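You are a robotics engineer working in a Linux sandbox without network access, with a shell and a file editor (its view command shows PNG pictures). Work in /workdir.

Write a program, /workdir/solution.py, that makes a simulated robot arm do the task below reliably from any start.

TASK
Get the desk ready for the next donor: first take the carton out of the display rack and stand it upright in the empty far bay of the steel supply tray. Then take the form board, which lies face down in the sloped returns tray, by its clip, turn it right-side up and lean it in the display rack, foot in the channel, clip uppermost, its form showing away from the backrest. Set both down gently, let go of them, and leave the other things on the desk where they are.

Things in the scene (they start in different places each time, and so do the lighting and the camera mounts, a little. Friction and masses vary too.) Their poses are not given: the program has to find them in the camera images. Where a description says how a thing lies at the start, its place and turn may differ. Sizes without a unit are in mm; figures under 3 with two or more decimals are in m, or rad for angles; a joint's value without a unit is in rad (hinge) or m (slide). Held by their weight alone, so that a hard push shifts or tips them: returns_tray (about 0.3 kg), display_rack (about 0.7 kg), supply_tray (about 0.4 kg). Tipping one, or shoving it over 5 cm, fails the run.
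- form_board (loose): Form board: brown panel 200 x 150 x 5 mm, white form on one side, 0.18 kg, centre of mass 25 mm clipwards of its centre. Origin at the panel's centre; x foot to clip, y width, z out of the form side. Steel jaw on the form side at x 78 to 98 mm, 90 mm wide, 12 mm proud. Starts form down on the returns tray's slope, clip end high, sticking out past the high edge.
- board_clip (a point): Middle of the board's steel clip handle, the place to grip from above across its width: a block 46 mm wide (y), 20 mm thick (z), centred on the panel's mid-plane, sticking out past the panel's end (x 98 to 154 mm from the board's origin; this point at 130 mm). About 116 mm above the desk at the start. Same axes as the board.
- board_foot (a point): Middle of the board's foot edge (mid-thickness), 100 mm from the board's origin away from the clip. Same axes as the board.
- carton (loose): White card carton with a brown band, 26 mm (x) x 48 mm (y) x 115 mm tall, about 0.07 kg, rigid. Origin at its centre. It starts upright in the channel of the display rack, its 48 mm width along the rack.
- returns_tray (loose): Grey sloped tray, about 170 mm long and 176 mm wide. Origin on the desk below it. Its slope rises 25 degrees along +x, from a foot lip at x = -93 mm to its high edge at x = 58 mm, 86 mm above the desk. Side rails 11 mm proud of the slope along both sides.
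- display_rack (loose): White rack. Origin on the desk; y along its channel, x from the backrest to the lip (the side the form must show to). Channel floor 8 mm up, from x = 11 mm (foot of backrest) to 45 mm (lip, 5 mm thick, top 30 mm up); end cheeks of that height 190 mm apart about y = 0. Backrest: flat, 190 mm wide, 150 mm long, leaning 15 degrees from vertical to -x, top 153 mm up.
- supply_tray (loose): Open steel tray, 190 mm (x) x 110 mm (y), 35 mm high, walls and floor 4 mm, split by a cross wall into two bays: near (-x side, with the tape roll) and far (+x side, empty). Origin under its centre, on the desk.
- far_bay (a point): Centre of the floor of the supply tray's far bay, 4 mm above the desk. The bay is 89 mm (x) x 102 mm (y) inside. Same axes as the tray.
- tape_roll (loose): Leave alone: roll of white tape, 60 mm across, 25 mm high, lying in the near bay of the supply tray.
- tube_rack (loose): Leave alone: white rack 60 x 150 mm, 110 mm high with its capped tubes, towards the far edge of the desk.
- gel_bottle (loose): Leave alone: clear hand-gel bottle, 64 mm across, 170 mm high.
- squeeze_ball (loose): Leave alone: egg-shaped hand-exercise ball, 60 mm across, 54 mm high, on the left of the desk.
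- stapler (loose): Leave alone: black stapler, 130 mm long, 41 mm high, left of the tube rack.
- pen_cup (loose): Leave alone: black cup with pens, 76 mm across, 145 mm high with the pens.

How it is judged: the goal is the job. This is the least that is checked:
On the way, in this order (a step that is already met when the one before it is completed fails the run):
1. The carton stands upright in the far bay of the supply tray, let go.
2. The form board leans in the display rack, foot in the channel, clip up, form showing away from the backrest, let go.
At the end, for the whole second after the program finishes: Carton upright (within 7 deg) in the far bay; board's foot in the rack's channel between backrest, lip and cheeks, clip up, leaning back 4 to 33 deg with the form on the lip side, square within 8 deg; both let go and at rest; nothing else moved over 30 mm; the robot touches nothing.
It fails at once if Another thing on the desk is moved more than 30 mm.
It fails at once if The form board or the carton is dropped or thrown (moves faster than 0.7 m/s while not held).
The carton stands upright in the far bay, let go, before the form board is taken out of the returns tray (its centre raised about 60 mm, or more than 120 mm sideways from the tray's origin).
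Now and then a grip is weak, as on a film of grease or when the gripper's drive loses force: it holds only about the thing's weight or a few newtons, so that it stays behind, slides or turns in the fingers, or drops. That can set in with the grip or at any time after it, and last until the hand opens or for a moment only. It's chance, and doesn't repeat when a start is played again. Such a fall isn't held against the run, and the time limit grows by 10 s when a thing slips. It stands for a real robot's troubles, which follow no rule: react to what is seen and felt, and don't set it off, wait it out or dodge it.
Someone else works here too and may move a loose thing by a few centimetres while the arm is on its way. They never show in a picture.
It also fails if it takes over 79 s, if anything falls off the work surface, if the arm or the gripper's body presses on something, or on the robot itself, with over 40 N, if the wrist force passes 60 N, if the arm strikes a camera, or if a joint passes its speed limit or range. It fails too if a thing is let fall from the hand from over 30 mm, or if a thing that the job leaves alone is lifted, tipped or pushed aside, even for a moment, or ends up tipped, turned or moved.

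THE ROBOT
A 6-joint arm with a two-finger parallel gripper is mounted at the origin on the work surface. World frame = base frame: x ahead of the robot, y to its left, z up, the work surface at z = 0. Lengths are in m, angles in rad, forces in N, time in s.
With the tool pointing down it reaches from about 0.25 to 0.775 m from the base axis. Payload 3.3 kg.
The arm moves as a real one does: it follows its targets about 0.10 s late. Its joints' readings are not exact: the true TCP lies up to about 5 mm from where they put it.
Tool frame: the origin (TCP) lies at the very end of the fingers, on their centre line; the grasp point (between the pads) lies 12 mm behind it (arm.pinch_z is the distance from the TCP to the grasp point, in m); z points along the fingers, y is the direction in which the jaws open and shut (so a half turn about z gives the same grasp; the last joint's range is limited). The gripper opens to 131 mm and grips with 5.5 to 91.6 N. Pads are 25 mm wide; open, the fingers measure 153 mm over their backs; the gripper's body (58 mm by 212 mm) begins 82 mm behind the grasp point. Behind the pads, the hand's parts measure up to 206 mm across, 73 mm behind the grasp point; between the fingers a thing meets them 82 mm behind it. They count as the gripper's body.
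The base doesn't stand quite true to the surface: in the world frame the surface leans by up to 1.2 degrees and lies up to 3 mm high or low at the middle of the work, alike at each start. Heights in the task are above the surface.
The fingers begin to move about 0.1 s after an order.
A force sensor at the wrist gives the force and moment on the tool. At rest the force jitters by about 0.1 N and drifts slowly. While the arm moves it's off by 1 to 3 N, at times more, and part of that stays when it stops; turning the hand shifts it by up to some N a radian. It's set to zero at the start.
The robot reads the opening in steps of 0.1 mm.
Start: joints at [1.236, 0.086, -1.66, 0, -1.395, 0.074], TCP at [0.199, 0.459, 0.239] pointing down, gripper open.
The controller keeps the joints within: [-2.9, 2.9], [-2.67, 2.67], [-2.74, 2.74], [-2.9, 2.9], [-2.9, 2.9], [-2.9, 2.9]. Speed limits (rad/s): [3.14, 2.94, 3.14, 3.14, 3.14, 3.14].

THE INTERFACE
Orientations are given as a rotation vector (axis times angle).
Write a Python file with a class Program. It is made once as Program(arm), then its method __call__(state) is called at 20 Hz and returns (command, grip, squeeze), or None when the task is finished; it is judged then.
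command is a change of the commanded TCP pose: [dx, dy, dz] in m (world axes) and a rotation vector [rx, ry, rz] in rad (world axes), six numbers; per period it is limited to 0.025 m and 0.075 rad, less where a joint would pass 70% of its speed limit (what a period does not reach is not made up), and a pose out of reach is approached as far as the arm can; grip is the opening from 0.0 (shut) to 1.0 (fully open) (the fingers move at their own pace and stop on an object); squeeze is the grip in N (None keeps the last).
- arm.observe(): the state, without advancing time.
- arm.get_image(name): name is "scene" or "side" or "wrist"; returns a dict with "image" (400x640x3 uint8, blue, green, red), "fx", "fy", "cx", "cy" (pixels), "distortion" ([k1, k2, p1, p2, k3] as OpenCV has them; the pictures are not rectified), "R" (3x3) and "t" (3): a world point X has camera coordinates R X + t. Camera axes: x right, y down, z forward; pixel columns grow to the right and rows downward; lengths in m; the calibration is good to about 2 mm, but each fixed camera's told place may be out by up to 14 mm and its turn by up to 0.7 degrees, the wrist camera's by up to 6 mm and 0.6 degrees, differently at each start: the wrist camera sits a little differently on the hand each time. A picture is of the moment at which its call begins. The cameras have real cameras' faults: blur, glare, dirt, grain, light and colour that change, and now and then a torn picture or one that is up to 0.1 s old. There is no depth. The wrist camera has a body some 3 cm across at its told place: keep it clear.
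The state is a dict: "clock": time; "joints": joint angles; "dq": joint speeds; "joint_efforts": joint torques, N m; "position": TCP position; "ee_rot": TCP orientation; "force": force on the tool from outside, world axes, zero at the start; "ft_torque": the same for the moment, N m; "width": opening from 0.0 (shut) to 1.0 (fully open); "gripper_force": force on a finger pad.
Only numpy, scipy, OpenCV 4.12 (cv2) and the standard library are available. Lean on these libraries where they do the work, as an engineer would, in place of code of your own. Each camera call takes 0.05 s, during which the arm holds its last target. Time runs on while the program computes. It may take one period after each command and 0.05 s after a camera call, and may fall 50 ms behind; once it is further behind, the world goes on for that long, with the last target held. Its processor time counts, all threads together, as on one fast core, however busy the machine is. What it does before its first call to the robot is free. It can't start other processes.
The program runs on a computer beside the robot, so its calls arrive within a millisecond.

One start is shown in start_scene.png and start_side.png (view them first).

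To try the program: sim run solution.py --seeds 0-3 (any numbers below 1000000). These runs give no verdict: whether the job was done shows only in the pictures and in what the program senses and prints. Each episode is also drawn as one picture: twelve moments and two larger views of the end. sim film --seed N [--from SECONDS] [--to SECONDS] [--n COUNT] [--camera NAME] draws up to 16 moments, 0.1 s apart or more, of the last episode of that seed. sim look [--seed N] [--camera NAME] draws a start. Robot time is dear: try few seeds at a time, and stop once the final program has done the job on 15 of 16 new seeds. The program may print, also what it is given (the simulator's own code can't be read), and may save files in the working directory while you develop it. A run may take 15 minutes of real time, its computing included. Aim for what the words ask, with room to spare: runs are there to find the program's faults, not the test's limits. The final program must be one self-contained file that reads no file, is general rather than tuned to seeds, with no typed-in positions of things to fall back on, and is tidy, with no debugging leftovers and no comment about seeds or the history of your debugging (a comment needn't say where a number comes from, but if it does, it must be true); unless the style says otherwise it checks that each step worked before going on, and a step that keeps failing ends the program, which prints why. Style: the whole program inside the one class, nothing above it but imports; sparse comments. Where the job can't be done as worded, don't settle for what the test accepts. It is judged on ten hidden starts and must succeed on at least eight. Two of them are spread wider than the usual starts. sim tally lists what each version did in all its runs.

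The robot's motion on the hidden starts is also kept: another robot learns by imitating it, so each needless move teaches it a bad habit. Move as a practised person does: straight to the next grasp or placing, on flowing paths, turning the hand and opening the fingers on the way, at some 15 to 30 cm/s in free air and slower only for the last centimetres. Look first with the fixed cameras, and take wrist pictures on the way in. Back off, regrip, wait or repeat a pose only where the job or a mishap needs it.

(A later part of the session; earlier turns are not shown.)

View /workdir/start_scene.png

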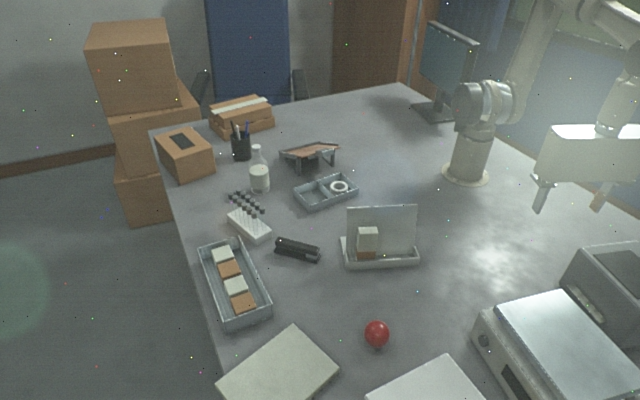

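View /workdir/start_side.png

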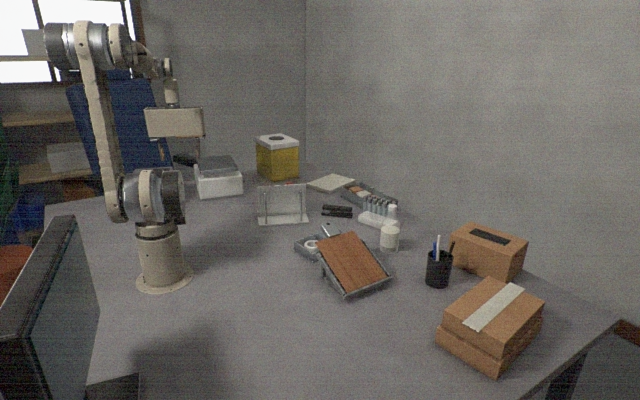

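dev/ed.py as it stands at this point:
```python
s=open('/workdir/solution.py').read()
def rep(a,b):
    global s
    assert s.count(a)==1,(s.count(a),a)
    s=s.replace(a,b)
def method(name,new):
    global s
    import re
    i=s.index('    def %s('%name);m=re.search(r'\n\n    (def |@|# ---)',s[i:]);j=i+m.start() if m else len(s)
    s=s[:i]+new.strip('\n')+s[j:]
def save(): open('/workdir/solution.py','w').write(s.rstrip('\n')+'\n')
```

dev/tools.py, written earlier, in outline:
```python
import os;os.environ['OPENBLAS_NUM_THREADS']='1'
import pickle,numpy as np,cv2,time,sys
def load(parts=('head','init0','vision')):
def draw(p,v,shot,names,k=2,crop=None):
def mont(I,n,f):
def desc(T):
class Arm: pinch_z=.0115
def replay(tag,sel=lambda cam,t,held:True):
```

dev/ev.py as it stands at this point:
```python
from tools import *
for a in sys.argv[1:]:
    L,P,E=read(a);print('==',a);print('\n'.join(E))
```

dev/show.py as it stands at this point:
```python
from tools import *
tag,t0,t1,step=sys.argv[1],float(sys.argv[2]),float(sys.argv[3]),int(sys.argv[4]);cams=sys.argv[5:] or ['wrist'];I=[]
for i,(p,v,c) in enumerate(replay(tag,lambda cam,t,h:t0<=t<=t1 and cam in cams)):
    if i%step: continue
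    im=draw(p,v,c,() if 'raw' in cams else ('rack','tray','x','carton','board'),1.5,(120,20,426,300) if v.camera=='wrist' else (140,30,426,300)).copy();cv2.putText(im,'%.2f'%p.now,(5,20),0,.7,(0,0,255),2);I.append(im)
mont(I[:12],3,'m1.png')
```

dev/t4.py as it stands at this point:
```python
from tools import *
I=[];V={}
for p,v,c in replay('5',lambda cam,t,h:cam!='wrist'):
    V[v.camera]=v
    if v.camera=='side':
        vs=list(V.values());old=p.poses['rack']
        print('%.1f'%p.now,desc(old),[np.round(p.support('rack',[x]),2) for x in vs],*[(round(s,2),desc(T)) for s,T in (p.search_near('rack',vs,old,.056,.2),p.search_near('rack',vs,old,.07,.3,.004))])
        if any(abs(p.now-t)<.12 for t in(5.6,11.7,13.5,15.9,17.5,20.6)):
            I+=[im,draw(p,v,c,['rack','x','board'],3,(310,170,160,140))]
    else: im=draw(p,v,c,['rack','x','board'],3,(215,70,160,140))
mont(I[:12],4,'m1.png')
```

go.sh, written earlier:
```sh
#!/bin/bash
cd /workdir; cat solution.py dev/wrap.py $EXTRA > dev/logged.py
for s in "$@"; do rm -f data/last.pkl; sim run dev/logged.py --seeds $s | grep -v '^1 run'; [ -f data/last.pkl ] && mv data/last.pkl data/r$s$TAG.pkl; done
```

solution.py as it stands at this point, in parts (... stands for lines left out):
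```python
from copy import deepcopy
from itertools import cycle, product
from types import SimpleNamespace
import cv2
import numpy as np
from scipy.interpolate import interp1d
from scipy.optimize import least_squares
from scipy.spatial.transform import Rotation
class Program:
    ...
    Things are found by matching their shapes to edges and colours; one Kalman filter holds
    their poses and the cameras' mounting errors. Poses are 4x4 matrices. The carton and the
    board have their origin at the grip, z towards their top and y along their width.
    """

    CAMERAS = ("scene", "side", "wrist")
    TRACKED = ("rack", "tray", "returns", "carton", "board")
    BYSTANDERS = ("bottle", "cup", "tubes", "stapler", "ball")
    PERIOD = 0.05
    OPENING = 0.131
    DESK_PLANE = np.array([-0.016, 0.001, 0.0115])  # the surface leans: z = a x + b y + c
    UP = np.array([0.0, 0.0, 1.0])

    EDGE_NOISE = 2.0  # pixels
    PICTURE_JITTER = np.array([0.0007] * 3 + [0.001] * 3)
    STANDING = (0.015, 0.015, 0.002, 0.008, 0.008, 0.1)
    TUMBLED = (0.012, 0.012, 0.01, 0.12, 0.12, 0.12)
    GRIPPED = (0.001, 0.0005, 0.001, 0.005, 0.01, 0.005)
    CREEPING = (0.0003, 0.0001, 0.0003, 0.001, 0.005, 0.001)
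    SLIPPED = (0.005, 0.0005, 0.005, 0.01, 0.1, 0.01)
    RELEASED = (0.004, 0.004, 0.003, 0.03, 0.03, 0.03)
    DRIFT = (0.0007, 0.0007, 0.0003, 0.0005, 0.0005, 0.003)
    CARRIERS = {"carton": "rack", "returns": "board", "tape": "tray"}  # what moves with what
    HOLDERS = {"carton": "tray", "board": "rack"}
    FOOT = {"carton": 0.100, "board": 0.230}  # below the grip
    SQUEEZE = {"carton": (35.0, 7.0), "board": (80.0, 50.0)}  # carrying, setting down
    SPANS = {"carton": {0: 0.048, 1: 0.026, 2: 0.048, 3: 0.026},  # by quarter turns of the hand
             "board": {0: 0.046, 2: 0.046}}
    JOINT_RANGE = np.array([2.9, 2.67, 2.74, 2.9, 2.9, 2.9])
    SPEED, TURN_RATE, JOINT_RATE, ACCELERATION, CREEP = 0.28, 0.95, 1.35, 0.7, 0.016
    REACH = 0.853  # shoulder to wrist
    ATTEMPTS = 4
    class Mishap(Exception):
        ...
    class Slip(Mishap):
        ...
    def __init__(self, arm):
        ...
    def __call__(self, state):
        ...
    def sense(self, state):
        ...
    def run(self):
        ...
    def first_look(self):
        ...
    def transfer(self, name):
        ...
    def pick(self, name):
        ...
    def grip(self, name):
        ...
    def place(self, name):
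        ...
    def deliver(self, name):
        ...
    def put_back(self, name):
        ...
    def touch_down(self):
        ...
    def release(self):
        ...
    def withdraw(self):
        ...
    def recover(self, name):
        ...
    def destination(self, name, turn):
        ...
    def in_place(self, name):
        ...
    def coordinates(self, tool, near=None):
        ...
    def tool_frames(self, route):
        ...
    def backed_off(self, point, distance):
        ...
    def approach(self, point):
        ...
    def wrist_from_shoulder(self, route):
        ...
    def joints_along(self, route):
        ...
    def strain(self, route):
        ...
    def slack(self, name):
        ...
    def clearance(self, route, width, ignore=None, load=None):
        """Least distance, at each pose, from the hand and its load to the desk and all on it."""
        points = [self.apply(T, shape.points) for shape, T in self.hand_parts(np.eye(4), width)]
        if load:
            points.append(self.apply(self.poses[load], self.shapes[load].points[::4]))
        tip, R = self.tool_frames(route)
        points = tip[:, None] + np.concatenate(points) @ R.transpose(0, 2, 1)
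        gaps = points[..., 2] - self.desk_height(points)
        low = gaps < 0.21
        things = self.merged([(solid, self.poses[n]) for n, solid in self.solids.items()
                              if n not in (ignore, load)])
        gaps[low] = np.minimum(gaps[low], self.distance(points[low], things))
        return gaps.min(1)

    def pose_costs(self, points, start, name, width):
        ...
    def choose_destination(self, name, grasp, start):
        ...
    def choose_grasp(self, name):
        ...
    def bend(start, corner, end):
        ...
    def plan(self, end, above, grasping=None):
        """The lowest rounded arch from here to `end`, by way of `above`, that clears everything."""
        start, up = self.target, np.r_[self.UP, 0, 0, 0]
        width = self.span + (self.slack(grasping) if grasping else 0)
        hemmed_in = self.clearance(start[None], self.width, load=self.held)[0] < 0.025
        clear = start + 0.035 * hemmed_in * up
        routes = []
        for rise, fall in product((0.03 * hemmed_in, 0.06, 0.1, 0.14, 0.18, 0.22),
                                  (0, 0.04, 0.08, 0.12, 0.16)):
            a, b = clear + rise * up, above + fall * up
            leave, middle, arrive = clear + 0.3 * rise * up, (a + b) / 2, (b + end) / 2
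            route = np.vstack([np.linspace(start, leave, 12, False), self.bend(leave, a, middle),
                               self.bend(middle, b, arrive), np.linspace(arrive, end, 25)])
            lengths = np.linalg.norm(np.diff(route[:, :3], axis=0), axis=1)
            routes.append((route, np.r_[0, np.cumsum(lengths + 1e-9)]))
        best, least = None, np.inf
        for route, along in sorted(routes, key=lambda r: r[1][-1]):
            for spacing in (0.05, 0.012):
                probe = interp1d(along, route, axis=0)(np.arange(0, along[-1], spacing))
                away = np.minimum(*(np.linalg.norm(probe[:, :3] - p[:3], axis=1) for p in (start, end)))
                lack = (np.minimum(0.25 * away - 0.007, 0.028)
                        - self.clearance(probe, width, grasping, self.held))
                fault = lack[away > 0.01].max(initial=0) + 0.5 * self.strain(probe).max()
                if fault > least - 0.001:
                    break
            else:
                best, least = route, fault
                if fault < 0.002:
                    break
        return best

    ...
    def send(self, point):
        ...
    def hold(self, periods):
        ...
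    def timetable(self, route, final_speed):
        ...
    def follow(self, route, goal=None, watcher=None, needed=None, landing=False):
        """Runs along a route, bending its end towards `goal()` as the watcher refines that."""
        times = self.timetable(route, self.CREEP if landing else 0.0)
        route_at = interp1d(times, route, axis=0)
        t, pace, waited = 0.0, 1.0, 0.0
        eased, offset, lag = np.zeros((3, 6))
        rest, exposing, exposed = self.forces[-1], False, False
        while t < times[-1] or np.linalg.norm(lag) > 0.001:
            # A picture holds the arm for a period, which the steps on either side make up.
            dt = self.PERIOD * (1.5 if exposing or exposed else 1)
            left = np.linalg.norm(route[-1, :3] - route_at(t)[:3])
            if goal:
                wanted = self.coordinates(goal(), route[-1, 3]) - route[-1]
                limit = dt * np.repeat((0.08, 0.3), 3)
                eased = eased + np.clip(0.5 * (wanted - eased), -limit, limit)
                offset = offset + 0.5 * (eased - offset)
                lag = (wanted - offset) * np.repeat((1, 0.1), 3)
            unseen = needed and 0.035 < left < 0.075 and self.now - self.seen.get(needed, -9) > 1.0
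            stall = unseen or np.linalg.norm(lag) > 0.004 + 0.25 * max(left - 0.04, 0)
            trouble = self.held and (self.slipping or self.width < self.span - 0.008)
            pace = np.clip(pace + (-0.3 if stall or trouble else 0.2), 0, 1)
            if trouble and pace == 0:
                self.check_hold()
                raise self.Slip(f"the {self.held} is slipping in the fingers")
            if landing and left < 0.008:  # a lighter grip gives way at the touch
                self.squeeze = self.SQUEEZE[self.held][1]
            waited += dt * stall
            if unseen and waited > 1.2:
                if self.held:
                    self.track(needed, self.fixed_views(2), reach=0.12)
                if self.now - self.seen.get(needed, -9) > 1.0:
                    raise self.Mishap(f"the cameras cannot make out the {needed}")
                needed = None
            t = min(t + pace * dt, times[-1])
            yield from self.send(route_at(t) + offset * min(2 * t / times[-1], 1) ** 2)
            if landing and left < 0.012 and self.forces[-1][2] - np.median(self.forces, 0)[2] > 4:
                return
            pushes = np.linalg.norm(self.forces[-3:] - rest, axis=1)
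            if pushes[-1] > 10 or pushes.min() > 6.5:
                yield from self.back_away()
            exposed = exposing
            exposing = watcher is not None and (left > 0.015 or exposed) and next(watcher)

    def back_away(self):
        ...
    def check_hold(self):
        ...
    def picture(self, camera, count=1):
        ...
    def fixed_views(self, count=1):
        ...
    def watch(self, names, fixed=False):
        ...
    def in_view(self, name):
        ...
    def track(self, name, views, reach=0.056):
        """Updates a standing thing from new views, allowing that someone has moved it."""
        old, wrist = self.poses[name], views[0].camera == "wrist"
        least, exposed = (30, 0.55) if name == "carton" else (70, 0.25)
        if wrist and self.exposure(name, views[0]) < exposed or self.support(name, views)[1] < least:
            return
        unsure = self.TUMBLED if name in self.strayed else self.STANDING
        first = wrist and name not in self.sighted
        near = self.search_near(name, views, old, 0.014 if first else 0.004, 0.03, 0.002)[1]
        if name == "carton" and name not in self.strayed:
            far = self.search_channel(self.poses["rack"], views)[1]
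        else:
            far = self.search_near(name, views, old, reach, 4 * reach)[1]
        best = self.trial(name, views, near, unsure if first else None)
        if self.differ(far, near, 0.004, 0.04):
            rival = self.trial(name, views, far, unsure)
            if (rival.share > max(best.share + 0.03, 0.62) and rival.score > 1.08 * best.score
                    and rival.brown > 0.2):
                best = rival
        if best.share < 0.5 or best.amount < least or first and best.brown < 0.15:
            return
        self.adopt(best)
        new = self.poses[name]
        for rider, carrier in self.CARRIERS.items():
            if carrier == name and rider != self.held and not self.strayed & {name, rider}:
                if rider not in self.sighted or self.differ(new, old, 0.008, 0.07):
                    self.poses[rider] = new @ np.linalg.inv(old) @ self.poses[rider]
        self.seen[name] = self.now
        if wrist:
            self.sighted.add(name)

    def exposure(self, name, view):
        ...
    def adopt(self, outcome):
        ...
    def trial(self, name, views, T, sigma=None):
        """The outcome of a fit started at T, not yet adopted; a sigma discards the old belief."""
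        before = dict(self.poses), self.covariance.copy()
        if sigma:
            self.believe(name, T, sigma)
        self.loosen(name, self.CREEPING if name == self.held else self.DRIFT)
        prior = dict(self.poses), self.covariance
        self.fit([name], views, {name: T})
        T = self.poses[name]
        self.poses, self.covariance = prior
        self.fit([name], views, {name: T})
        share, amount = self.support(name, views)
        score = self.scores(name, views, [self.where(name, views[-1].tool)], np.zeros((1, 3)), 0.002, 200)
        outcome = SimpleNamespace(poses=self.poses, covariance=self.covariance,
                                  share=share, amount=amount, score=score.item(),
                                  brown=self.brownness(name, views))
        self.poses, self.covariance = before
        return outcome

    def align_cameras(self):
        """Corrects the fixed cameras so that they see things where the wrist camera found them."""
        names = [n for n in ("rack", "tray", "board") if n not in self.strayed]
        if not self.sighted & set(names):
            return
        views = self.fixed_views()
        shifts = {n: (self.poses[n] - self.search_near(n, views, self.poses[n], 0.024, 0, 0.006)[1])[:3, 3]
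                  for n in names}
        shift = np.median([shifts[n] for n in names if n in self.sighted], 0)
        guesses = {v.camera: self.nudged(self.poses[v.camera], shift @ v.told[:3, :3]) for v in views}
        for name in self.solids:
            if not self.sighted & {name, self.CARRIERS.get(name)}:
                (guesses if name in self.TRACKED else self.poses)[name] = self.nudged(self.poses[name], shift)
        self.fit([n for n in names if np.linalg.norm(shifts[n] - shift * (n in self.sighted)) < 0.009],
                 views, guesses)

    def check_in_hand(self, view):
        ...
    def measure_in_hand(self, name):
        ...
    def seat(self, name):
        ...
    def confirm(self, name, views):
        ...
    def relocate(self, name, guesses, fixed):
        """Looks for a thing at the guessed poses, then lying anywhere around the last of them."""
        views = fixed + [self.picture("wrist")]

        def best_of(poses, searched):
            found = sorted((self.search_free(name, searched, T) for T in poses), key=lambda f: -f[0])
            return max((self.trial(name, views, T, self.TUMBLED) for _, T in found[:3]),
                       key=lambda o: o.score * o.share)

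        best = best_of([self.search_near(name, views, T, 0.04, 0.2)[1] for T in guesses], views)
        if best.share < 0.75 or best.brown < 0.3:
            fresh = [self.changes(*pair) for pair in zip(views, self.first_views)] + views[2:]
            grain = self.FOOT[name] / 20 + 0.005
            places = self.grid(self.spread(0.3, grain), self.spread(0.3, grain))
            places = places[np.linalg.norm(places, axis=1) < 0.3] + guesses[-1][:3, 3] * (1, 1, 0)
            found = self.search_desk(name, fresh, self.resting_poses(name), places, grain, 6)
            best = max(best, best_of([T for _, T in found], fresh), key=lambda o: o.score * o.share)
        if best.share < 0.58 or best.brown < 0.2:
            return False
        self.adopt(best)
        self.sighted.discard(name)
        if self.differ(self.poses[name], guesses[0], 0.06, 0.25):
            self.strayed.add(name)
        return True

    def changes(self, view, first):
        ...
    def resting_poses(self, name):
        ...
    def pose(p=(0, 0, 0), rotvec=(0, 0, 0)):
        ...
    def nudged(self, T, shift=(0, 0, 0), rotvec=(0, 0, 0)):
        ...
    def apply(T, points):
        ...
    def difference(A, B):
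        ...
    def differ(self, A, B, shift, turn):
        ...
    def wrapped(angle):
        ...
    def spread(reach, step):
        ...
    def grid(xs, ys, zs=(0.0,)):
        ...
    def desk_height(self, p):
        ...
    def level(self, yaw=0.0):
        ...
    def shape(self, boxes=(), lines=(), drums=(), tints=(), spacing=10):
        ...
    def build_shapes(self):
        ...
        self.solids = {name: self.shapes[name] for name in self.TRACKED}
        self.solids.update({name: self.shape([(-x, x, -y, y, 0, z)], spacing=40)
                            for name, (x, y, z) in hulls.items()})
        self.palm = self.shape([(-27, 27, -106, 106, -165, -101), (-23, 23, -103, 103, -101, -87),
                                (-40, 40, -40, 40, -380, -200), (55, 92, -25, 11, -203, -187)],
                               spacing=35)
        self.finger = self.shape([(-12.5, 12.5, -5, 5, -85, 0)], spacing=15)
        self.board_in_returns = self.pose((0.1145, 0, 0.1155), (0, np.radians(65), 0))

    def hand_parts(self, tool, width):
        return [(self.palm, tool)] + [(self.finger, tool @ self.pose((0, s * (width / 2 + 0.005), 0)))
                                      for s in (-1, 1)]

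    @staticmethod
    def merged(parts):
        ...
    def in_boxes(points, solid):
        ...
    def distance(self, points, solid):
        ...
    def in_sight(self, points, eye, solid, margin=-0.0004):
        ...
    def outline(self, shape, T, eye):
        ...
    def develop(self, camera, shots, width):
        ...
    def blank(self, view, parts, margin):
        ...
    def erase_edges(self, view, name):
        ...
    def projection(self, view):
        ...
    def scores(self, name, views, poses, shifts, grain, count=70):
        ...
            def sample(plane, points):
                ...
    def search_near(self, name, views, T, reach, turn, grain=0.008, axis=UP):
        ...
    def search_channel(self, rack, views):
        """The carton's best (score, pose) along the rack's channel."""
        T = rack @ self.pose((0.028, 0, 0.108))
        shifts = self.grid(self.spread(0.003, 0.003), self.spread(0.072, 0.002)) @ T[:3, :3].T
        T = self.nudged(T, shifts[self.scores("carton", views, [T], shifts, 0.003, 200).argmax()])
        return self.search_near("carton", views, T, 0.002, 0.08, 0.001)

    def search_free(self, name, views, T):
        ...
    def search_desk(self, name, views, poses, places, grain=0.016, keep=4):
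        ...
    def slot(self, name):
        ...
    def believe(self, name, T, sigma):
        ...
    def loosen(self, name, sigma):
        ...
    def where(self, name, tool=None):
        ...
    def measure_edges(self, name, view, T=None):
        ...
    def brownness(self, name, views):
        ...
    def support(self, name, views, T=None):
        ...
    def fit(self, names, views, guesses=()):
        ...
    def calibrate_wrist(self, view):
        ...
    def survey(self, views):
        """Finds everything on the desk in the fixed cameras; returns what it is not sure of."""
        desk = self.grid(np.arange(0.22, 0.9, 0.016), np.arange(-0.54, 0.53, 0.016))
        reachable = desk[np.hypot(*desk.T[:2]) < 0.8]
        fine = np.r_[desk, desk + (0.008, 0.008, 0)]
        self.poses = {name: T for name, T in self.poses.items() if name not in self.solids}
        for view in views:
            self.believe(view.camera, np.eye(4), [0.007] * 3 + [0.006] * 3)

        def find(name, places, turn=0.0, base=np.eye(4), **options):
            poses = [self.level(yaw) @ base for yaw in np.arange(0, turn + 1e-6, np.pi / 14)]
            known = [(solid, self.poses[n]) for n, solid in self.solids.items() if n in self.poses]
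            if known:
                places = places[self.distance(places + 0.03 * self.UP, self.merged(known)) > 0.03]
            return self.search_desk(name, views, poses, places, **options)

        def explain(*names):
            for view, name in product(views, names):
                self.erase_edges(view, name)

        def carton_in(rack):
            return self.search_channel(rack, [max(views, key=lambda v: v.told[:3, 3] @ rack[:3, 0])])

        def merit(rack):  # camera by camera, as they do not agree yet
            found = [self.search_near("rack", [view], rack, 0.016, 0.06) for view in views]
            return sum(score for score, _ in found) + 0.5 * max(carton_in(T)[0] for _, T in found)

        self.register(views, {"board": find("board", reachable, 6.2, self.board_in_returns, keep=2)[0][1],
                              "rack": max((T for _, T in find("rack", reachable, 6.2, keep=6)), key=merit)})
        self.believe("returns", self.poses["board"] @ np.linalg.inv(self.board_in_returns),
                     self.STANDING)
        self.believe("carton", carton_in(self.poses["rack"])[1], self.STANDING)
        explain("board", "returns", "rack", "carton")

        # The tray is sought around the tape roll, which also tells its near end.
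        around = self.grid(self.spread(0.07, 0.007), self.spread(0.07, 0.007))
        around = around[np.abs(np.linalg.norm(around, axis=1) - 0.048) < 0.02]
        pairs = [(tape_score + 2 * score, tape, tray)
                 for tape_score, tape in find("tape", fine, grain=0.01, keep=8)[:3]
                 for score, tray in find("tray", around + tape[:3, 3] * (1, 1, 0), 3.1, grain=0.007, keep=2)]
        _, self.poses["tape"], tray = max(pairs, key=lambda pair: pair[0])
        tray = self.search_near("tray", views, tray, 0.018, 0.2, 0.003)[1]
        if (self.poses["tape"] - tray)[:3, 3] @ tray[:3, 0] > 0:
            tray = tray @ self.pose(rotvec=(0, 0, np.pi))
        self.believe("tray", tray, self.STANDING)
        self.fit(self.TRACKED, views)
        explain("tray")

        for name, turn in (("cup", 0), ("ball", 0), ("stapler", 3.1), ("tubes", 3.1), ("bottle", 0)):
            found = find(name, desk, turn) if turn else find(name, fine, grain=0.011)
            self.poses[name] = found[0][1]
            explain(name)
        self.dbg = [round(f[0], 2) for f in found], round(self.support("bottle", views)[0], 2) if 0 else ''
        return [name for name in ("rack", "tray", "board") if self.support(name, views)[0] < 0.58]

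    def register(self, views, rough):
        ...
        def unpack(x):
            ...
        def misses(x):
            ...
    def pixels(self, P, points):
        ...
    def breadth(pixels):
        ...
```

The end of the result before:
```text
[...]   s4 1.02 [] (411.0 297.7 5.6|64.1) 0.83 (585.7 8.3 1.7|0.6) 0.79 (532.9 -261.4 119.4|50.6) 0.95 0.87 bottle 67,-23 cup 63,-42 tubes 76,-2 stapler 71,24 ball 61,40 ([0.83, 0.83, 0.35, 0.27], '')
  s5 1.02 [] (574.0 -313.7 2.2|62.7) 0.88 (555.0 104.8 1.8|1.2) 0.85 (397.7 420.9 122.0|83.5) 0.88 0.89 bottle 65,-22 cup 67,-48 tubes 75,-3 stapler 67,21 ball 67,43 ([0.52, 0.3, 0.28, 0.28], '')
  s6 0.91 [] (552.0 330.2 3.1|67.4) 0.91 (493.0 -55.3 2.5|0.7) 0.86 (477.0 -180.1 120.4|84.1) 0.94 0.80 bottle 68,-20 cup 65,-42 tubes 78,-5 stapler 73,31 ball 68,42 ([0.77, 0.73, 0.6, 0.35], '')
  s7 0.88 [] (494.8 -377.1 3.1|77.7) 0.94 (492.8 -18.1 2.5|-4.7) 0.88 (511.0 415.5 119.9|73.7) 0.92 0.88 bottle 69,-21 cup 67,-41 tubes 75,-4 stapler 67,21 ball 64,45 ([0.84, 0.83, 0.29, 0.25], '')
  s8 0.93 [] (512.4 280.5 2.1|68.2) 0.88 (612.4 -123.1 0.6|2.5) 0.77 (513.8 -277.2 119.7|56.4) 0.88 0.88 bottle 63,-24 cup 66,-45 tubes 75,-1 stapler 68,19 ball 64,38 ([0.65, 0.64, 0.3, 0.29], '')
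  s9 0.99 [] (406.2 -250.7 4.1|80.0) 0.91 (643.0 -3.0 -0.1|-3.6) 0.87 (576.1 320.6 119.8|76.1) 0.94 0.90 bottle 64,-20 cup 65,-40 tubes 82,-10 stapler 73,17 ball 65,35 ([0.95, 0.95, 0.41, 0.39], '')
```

```bash
cd /workdir/dev; python3 - <<'E'
from ed import *
rep('''            self.poses[name] = found[0][1]
            explain(name)
        self.dbg = [round(f[0], 2) for f in found], round(self.support("bottle", views)[0], 2) if 0 else ''
''','''            if found[0][0] > 0.42:
                self.poses[name] = found[0][1]
                explain(name)
''')
rep('if n not in (ignore, load)])','if n in self.poses and n not in (ignore, load)])')
rep('''        for name in self.solids:
            if not self.sighted''','''        for name in self.solids.keys() & self.poses.keys():
            if not self.sighted''')
rep('''            routes.append((route, np.r_[0, np.cumsum(lengths + 1e-9)]))''','''            # The clear bottle is not always found; then a load goes above its height if it can.
            risk = 0.01 if self.held and "bottle" not in self.poses and min(rise, fall) < 0.12 else 0
            routes.append((route, np.r_[0, np.cumsum(lengths + 1e-9)], risk))''')
rep('for route, along in sorted','for route, along, risk in sorted')
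rep('fault = lack[away','fault = risk + lack[away')
rep('''    BYSTANDERS = ("bottle", "cup", "tubes", "stapler", "ball")
''','')
save()
E
cd ..; cat > dev/sum.py <<'E'
from tools import *
# independent end check: re-survey style comparison of first and last fixed pictures, plus timing
import copy
I=[]
for tag in sys.argv[1:]:
    L,P,E=read(tag);t=np.array([l[0]['clock'] for l in L]);X=np.array([l[0]['position'] for l in L]);F=np.array([np.linalg.norm(l[0]['force']) for l in L])
    v=np.linalg.norm(np.diff(X,axis=0),axis=1)/np.diff(t);slow=np.r_[0,v<.02,0].astype(int);d=np.diff(slow);st=[(round(t[a],1),round(t[b]-t[a],1)) for a,b in zip(np.where(d>0)[0],np.where(d<0)[0]) if t[b]-t[a]>.12]
    print(tag,'T %.1f'%t[-1],'minbend %.2f'%min(-l[0]['joints'][2] for l in L),'stops',*['%.1f:%.1f'%s for s in st],'| F>7 at',sorted({int(x) for x in t[F>7]}))
    for cam,(x,y) in (('scene',(200,70)),('side',(180,100))):
        S=[q[1][-1]['image'] for q in P if q[0]==cam]
        for im in (S[0],S[-1]):
            im=cv2.resize(im[y:y+270,x:x+320],None,fx=1.5,fy=1.5,interpolation=cv2.INTER_CUBIC);cv2.putText(im,tag,(5,22),0,.8,(0,0,255),2);I.append(im)
for k in range(0,len(I),16): mont(I[k:k+16],4,'m%d.png'%(k//16+1))
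E
dev/go.sh 10 14 110 118 111 114 8 100 | grep -v drawn; python3 dev/sum.py 10 14 110 118 111 114 8 100
```

```text
seed 10: ran (18.0 s, 0.75 s of it while the program computed)
  peaks (forces smoothed over 0.04 s; joint_speed as a share of its limit): {'wrist_N': 12.03, 'joint_speed': 0.38}
  printed:
    Done: the carton stands in the far bay and the board leans in the rack.
seed 14: ran (21.26 s, 0.76 s of it while the program computed)
  peaks (forces smoothed over 0.04 s; joint_speed as a share of its limit): {'wrist_N': 13.01, 'joint_speed': 0.43}
  printed:
    Done: the carton stands in the far bay and the board leans in the rack.
seed 110: ran (19.13 s, 0.98 s of it while the program computed)
  peaks (forces smoothed over 0.04 s; joint_speed as a share of its limit): {'wrist_N': 10.78, 'joint_speed': 0.32}
  printed:
    Done: the carton stands in the far bay and the board leans in the rack.
seed 118: ran (15.0 s, 4.8 s of it while the program computed)
  peaks (forces smoothed over 0.04 s; joint_speed as a share of its limit): {'wrist_N': 2.76, 'joint_speed': 0.4}
  printed:
    6.0 s: the cameras cannot make out the carton.
    Stopped: the carton is nowhere to be seen.
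seed 111: ran (17.47 s, 0.77 s of it while the program computed)
  peaks (forces smoothed over 0.04 s; joint_speed as a share of its limit): {'wrist_N': 8.85, 'joint_speed': 0.33}
  printed:
    Done: the carton stands in the far bay and the board leans in the rack.
seed 114: ran (21.42 s, 0.82 s of it while the program computed)
  peaks (forces smoothed over 0.04 s; joint_speed as a share of its limit): {'wrist_N': 13.0, 'joint_speed': 0.42}
  printed:
    Done: the carton stands in the far bay and the board leans in the rack.
seed 8: ran (18.0 s, 1.0 s of it while the program computed)
  peaks (forces smoothed over 0.04 s; joint_speed as a share of its limit): {'wrist_N': 4.57, 'joint_speed': 0.45}
  printed:
    Done: the carton stands in the far bay and the board leans in the rack.
seed 100: ran (17.37 s, 0.82 s of it while the program computed)
  peaks (forces smoothed over 0.04 s; joint_speed as a share of its limit): {'wrist_N': 15.01, 'joint_speed': 0.33}
  printed:
    Done: the carton stands in the far bay and the board leans in the rack.
10 T 16.4 minbend 1.08 stops 0.0:1.2 3.4:0.7 7.0:0.9 10.2:0.8 14.8:0.8 | F>7 at [7]
14 T 19.7 minbend 0.80 stops 0.0:1.2 5.5:0.8 9.3:0.8 13.1:0.6 18.0:0.4 18.4:0.4 19.6:0.2 | F>7 at [9, 18]
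110 T 17.6 minbend 0.83 stops 0.0:1.4 5.1:0.8 8.3:0.7 11.5:0.7 15.8:1.0 | F>7 at [8]
118 T 13.7 minbend 0.31 stops 0.0:1.2 5.2:0.2 5.5:0.8 7.0:2.5 10.1:0.2 10.4:2.2 13.5:0.2 | F>7 at []
111 T 15.9 minbend 1.06 stops 0.0:1.2 3.6:0.7 7.2:0.8 10.3:0.8 14.5:0.6 15.8:0.2 | F>7 at [7]
114 T 19.9 minbend 0.64 stops 0.0:1.2 5.6:0.8 8.9:1.0 12.9:0.7 18.2:0.3 18.6:0.4 | F>7 at [9, 18]
8 T 16.4 minbend 1.23 stops 0.0:1.4 3.4:0.6 7.6:0.5 10.1:0.8 14.8:0.8 | F>7 at [14]
100 T 15.8 minbend 1.32 stops 0.0:1.2 3.3:0.6 6.6:0.7 9.7:0.7 14.3:0.6 15.7:0.2 | F>7 at [6]
```

View /workdir/m1.png

```bash
cd /workdir; python3 dev/ev.py 118 | head -40; sed -i "s/'m1.png'/'m4.png'/" dev/show.py; python3 dev/show.py 118 3.5 13 2; cat > dev/t4.py <<'E'
from tools import *
for p,v,c in replay('118',lambda cam,t,h:cam=='wrist'):
    s,T=p.search_channel(p.poses['rack'],[v]);o=p.trial('carton',[v],T,p.STANDING)
    print('%.2f'%p.now,'exp %.2f'%p.exposure('carton',v),desc(T),np.round([s,o.share,o.amount,o.score,o.brown],2),'rack',np.round(p.support('rack',[v]),2))
E
python3 dev/t4.py
```

View /workdir/m4.png

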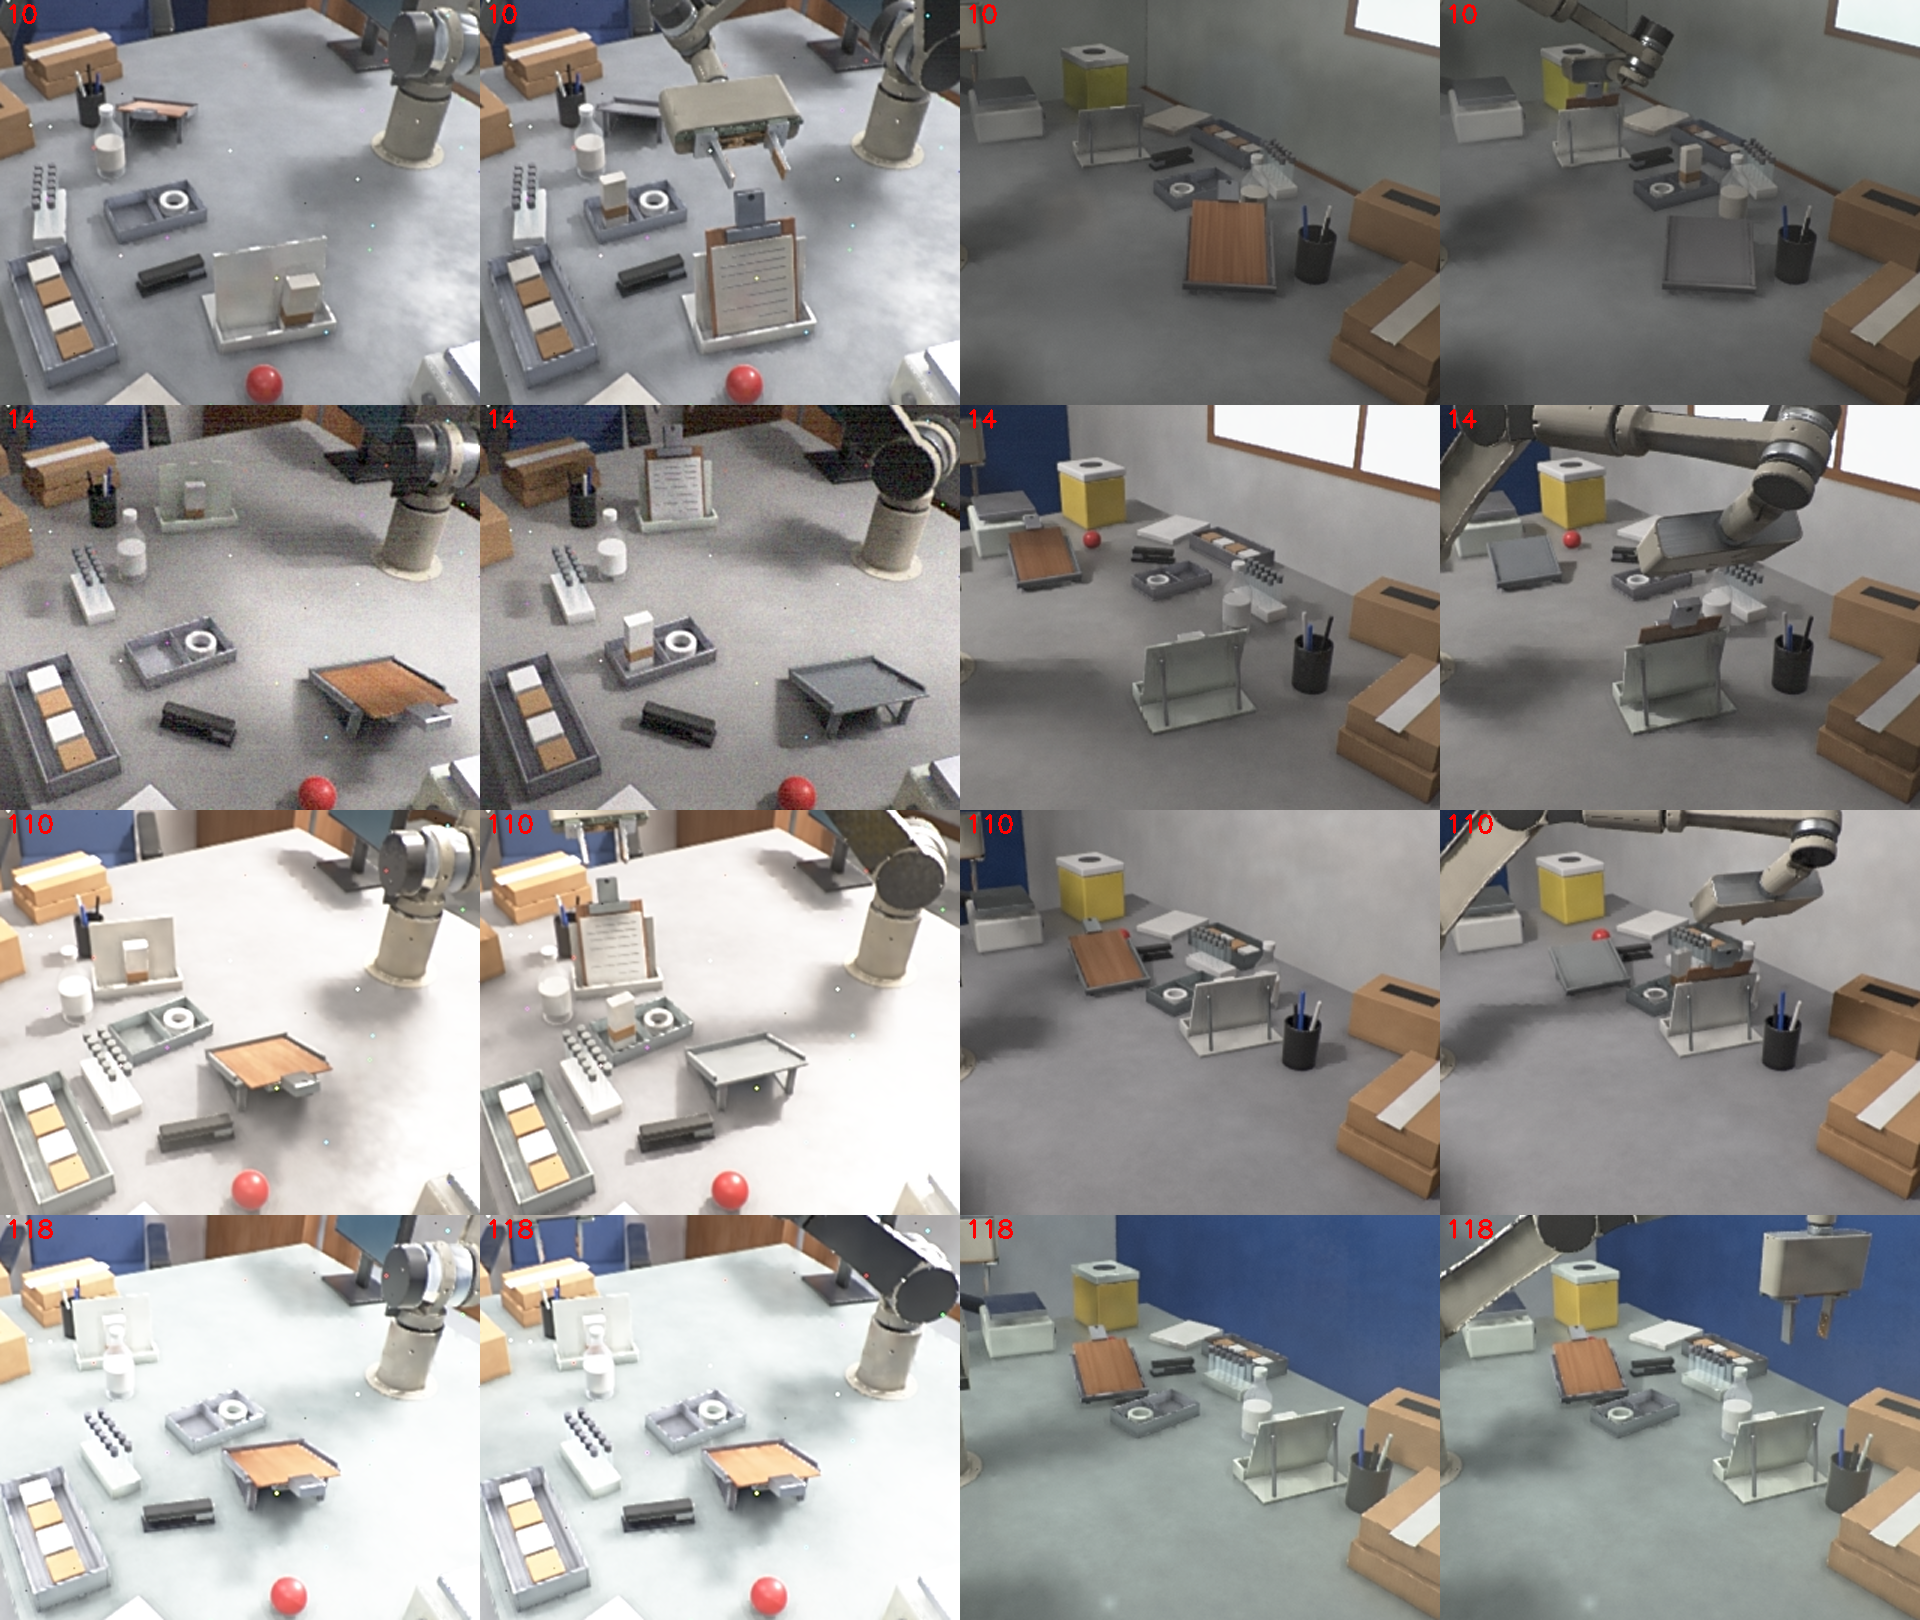

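```text
== 118
0.15 survey cpu 1.000 []
0.15 choose_grasp cpu 0.032  carton(688.0 -375.0 106.4|y81.6 t0.9)
0.15 plan cpu 0.012 
0.15 follow ['carton']
4.36   track rack wrist -
4.41   track carton wrist -
4.61   track rack wrist (597.2 -389.3 2.0|y78.2 t1.0)
4.66   track carton wrist -
4.86   track rack wrist (598.0 -389.4 2.8|y78.3 t1.0)
4.91   track carton wrist -
5.11   track rack wrist (598.4 -389.2 2.9|y78.4 t1.0)
5.16   track carton wrist -
5.36   track rack wrist (598.5 -389.1 2.9|y78.4 t1.1)
5.41   track carton wrist -
5.61   track rack wrist (598.4 -389.1 2.9|y78.4 t1.1)
5.66   track carton wrist -
5.86   track rack wrist (598.5 -389.0 3.0|y78.4 t1.2)
5.91   track carton wrist -
5.96 recover ['carton']
6.01 release []
6.06 release end [ 0.676 -0.38   0.166  1.41  -0.008  0.017] None F [-0.1 -0.2  0.3] w 94.0
6.11 follow []
7.11 follow end [ 0.676 -0.38   0.231  1.41  -0.008  0.017] None F [-0.3 -0.8  0.1] w 78.0
7.16   track tray scene (514.8 -22.2 2.5|y6.1 t1.0)
7.16   track rack scene (599.2 -388.9 2.9|y78.5 t1.2)
7.21 relocate cpu 2.948 False carton(665.8 -381.7 107.6|y80.9 t1.1)
7.21 follow []
10.39 follow end [ 0.673 -0.378  0.294  1.41  -0.008  0.017] None F [ 0.1 -0.2  0.4] w 78.0
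10.44   track tray scene (505.4 -23.4 2.3|y5.9 t1.0)
10.44   track rack scene (599.4 -388.9 2.9|y78.5 t1.2)
10.49 relocate cpu 2.544 False carton(665.4 -382.1 107.6|y80.9 t1.2)
10.49 follow []
13.70 follow end [ 0.65  -0.366  0.345  1.41  -0.008  0.017] None F [-0.1 -0.3 -0.1] w 78.0
4.26 exp 0.08 (609.0 -362.2 110.0|81.3) [ 0.21  0.93 23.    0.16  0.  ] rack [ 0.33 57.14]
4.51 exp 0.69 (607.0 -361.3 110.0|75.2) [ 0.45  0.65 71.2   0.42  0.06] rack [ 0.3  81.02]
4.76 exp 0.91 (606.6 -362.9 110.0|78.2) [ 0.67  0.69 91.46  0.69  0.1 ] rack [  0.54 105.95]
5.01 exp 0.91 (607.4 -362.8 110.8|78.3) [ 0.75  0.81 96.54  0.71  0.07] rack [  0.63 106.05]
5.26 exp 0.91 (607.8 -363.0 110.9|78.4) [ 0.69  0.82 96.31  0.71  0.06] rack [  0.65 106.09]
5.51 exp 0.91 (607.8 -363.2 111.0|78.4) [ 0.65  0.84 95.71  0.69  0.06] rack [  0.63 107.05]
5.76 exp 0.91 (607.7 -362.4 111.1|78.4) [ 0.65  0.86 95.98  0.69  0.05] rack [  0.62 106.07]
7.21 exp 0.91 (607.4 -362.4 111.2|78.5) [ 0.68  0.81 90.25  0.68  0.  ] rack [  0.66 126.6 ]
10.49 exp 0.91 (607.5 -363.4 111.2|78.5) [ 0.67  0.76 79.06  0.62  0.  ] rack [  0.68 155.32]
```

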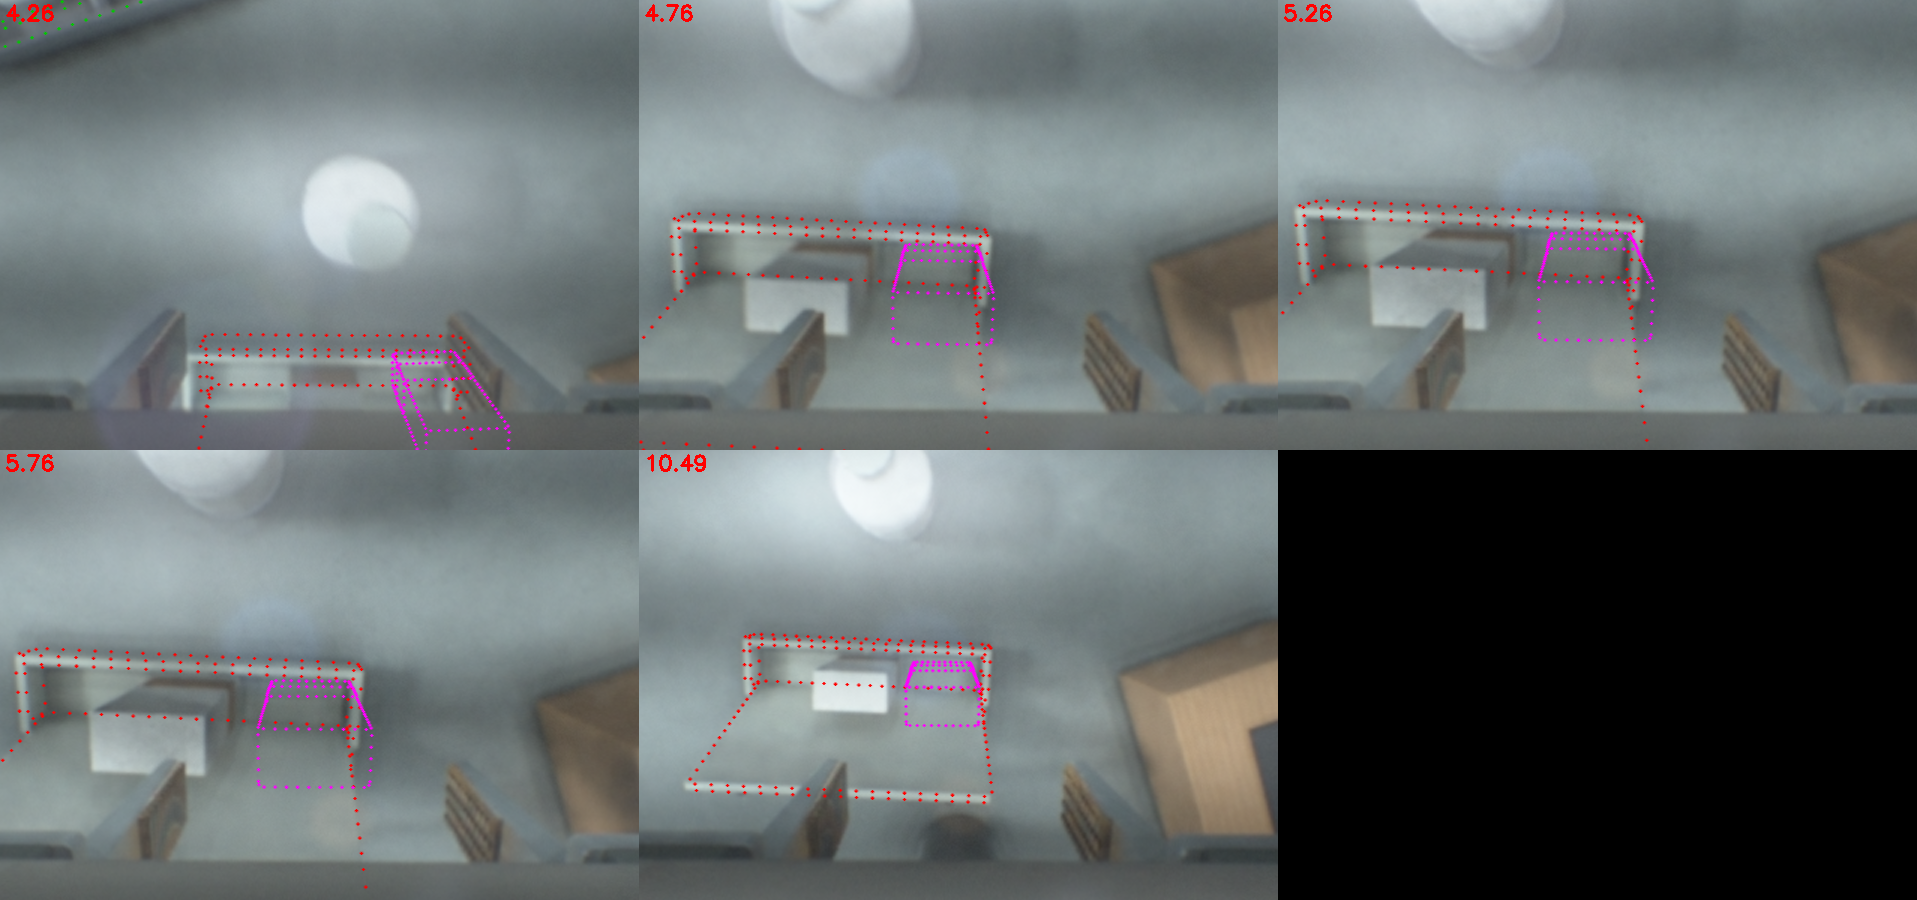

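```bash
cd /workdir/dev; python3 - <<'E'
from ed import *
rep('''        outcome = SimpleNamespace(poses=self.poses, covariance=self.covariance,
                                  share=share, amount=amount, score=score.item(),
                                  brown=self.brownness(name, views))
''','''        evidence = score.item() + 0.5 * min(self.brownness(name, views), 0.7)
        outcome = SimpleNamespace(poses=self.poses, covariance=self.covariance, share=share,
                                  amount=amount, score=score.item(), plain=evidence > 0.5)
''')
rep('''            if (rival.share > max(best.share + 0.03, 0.62) and rival.score > 1.08 * best.score
                    and rival.brown > 0.2):''','''            if rival.plain and rival.share > max(best.share + 0.03, 0.62) and rival.score > 1.08 * best.score:''')
rep('first and best.brown < 0.15','first and not best.plain');rep('0.75 or best.brown < 0.3','0.75 or not best.plain');rep('0.58 or best.brown < 0.2','0.58 or not best.plain')
rep('''        self.believe("carton", carton_in(self.poses["rack"])[1], self.STANDING)
''','''        score, carton = carton_in(self.poses["rack"])
        if score < 0.4:  # hidden: the wrist camera will find it from above the channel's middle
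            carton = self.poses["rack"] @ self.carton_in_rack
        self.believe("carton", carton, self.STANDING)
''')
rep('T = rack @ self.pose((0.028, 0, 0.108))','T = rack @ self.carton_in_rack')
rep('''        self.board_in_returns =''','''        self.carton_in_rack = self.pose((0.028, 0, 0.108))
        self.board_in_returns =''')
rep('np.repeat((0.08, 0.3), 3)','np.repeat((0.11, 0.35), 3)')
save()
E
cd ..; cat > dev/t4.py <<'E'
from tools import *
for tag in '0 1 2 3 4 5 6 7 8 10 14 100 110 111 114 118'.split():
  out=[]
  for p,v,c in replay(tag,lambda cam,t,h:cam=='wrist' and not h and t<6):
    if p.exposure('carton',v)<.55: continue
    p.track('rack',[v]);T0=p.poses['rack']@p.carton_in_rack
    s,T=p.search_channel(p.poses['rack'],[v]);o=p.trial('carton',[v],T,p.STANDING)
    sh=p.grid([-.003,0,.003],p.spread(.072,.002))@T0[:3,:3].T;sh=sh[np.linalg.norm(T0[:3,3]+sh-T[:3,3],axis=1)>.03]
    f=p.trial('carton',[v],p.nudged(T0,sh[p.scores('carton',[v],[T0],sh,.003,200).argmax()]),p.STANDING)
    out.append('%.2f/%.2f%s(%.2f/%.2f%s)'%(o.score,o.share,'-+'[int(o.plain)],f.score,f.share,'-+'[int(f.plain)]))
  print(tag,*out[:6])
E
python3 dev/t4.py
cat > dev/inj.sh <<'E'
#!/bin/bash
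# inj.sh seed tag thing start duration mode
cat > /workdir/dev/extra.py <<X
_call = Program.__call__
def call(s, st):
    c = _call(s, st)
    if s.held == '$3' and not hasattr(s, 't0'): s.t0 = st['clock']; s.live = True
    if hasattr(s, 't0') and not s.held: s.live = False
    if c and getattr(s, 'live', 0) and $4 < st['clock'] - s.t0 < $4 + $5:
        return (c[0], 0.40, 5.5) if '$6' == 'drop' else (c[0], c[1], 5.5)
    return c
Program.__call__ = call
X
echo "--- $@"; EXTRA=dev/extra.py TAG=$2 /workdir/dev/go.sh $1
E
chmod +x dev/inj.sh; dev/inj.sh 0 a board 1.0 0.6 weak; dev/inj.sh 9 a board 0 99 weak;  dev/inj.sh 12 a carton 0.9 1 drop; dev/inj.sh 6 a carton 1.6 1 drop
```

```text
0 0.93/0.83+(0.18/0.50-) 0.97/0.91+(0.17/0.46-) 0.95/0.93+(0.16/0.33-)
1 0.11/0.30-(0.23/0.46-) 0.85/0.87+(0.20/0.43-) 1.03/0.96+(0.20/0.43-) 0.93/0.99+(0.22/0.42-)
2 0.45/0.62-(0.45/0.66-) 0.74/0.75+(0.31/0.48-) 0.69/0.78+(0.26/0.54-) 0.86/0.83+(0.31/0.55-) 0.83/0.90+(0.21/0.38-)
3 0.62/0.80+(0.30/0.54-) 0.89/0.77+(0.35/0.57-) 0.77/0.78+(0.11/0.34-) 0.70/0.84+(0.13/0.37-)
4 1.01/0.80+(0.27/0.42-) 0.94/0.81+(0.31/0.35-) 0.85/0.76+(0.33/0.41-) 0.76/0.73+(0.22/0.43-) 0.97/0.84+(0.20/0.39-) 0.96/0.86+(0.24/0.46-)
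5 0.67/0.85+(0.22/0.48-) 0.69/0.90+(0.30/0.39-) 0.90/0.82+(0.31/0.44-)
6 0.78/0.80+(0.39/0.55-) 0.79/0.74+(0.29/0.45-) 0.74/0.72+(0.40/0.45-) 0.72/0.81+(0.34/0.47-) 0.74/0.83+(0.08/0.34-)
7 0.61/0.80+(0.09/0.36-) 1.00/0.73+(0.48/0.59-) 0.83/0.76+(0.20/0.47-) 0.64/0.79+(0.14/0.41-)
8 0.92/0.85+(0.28/0.53-) 0.94/0.87+(0.35/0.50-) 0.80/0.81+(0.28/0.52-) 0.92/0.79+(0.45/0.59+) 0.74/0.82+(0.34/0.52-)
10 0.93/0.78+(0.36/0.51-) 0.90/0.75+(0.34/0.45-) 0.77/0.73+(0.48/0.58+) 0.92/0.80+(0.33/0.48-) 0.96/0.84+(0.12/0.39-)
14 0.22/0.47-(0.29/0.70-) 0.77/0.88+(0.26/0.42-) 0.88/0.83+(0.34/0.63-) 0.77/0.89+(0.27/0.56-)
100 0.76/0.73+(0.23/0.42-) 0.70/0.75+(0.27/0.53-) 0.59/0.68+(0.43/0.47-) 0.74/0.78+(0.32/0.56-) 0.80/0.82+(0.22/0.48-)
110 0.74/0.76+(0.13/0.31-) 0.98/0.86+(0.50/0.71+) 0.93/0.88+(0.26/0.47-)
111 0.97/0.77+(0.24/0.44-) 0.89/0.79+(0.32/0.47-) 0.81/0.82+(0.37/0.62-) 1.01/0.91+(0.42/0.72-) 0.95/0.93+(0.30/0.65-)
114 0.38/0.72-(0.56/0.81+) 0.70/0.94+(0.35/0.77-) 0.70/0.93+(0.34/0.63-) 0.59/0.83+(0.25/0.56-)
118 0.41/0.70-(0.14/0.29-) 0.69/0.69+(0.33/0.49-) 0.71/0.83+(0.26/0.36-) 0.70/0.82+(0.31/0.48-) 0.69/0.84+(0.28/0.41-) 0.69/0.85+(0.30/0.41-)
--- 0 a board 1.0 0.6 weak
seed 0: ran (18.33 s, 1.03 s of it while the program computed)
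  peaks (forces smoothed over 0.04 s; joint_speed as a share of its limit): {'wrist_N': 5.8, 'joint_speed': 0.37}
  printed:
    11.7 s: the board is slipping in the fingers.
    Done: the carton stands in the far bay and the board leans in the rack.
seed 0 drawn, picture: /workdir/pics/film_63_0.png
--- 9 a board 0 99 weak
seed 9: ran (22.59 s, 1.49 s of it while the program computed)
  peaks (forces smoothed over 0.04 s; joint_speed as a share of its limit): {'wrist_N': 9.48, 'joint_speed': 0.45}
  printed:
    12.9 s: the board is slipping in the fingers.
    14.3 s: the board met something on the way.
    16.2 s: the board is slipping in the fingers.
    Done: the carton stands in the far bay and the board leans in the rack.
seed 9 drawn, picture: /workdir/pics/film_64_9.png
--- 12 a carton 0.9 1 drop
seed 12: stopped at 22.90 s: the program stopped with an error, or used up its computing time (22.9 s, 3.0 s of it while the program computed)
  peaks (forces smoothed over 0.04 s; joint_speed as a share of its limit): {'wrist_N': 13.09, 'joint_speed': 0.53}
  printed:
    Traceback (most recent call last):
      File "/workdir/dev/logged.py", line 1315, in call
        c = _call(s, st)
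      File "/workdir/dev/logged.py", line 1290, in __call__
        pickle.dump((s.log, s.pics, s.events), s.f); s.f.flush(); s.log, s.pics, s.events = [], [], []
        ~~~~~~~~~~~^^^^^^^^^^^^^^^^^^^^^^^^^^^^^^^^
    OSError: [Errno 27] File too large
    7.4 s: the carton is slipping in the fingers.
    8.3 s: the carton slipped out of the fingers.
seed 12 drawn, picture: /workdir/pics/film_65_12.png
--- 6 a carton 1.6 1 drop
seed 6: stopped at 21.55 s: the program stopped with an error, or used up its computing time (21.55 s, 3.1 s of it while the program computed)
  peaks (forces smoothed over 0.04 s; joint_speed as a share of its limit): {'wrist_N': 11.9, 'joint_speed': 0.5}
  printed:
    Traceback (most recent call last):
      File "/workdir/dev/logged.py", line 1315, in call
        c = _call(s, st)
      File "/workdir/dev/logged.py", line 1290, in __call__
        pickle.dump((s.log, s.pics, s.events), s.f); s.f.flush(); s.log, s.pics, s.events = [], [], []
        ~~~~~~~~~~~^^^^^^^^^^^^^^^^^^^^^^^^^^^^^^^^
    OSError: [Errno 27] File too large
    6.2 s: the carton is slipping in the fingers.
    7.0 s: the carton slipped out of the fingers.
    20.1 s: the board is slipping in the fingers.
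seed 6 drawn, picture: /workdir/pics/film_66_6.png
```

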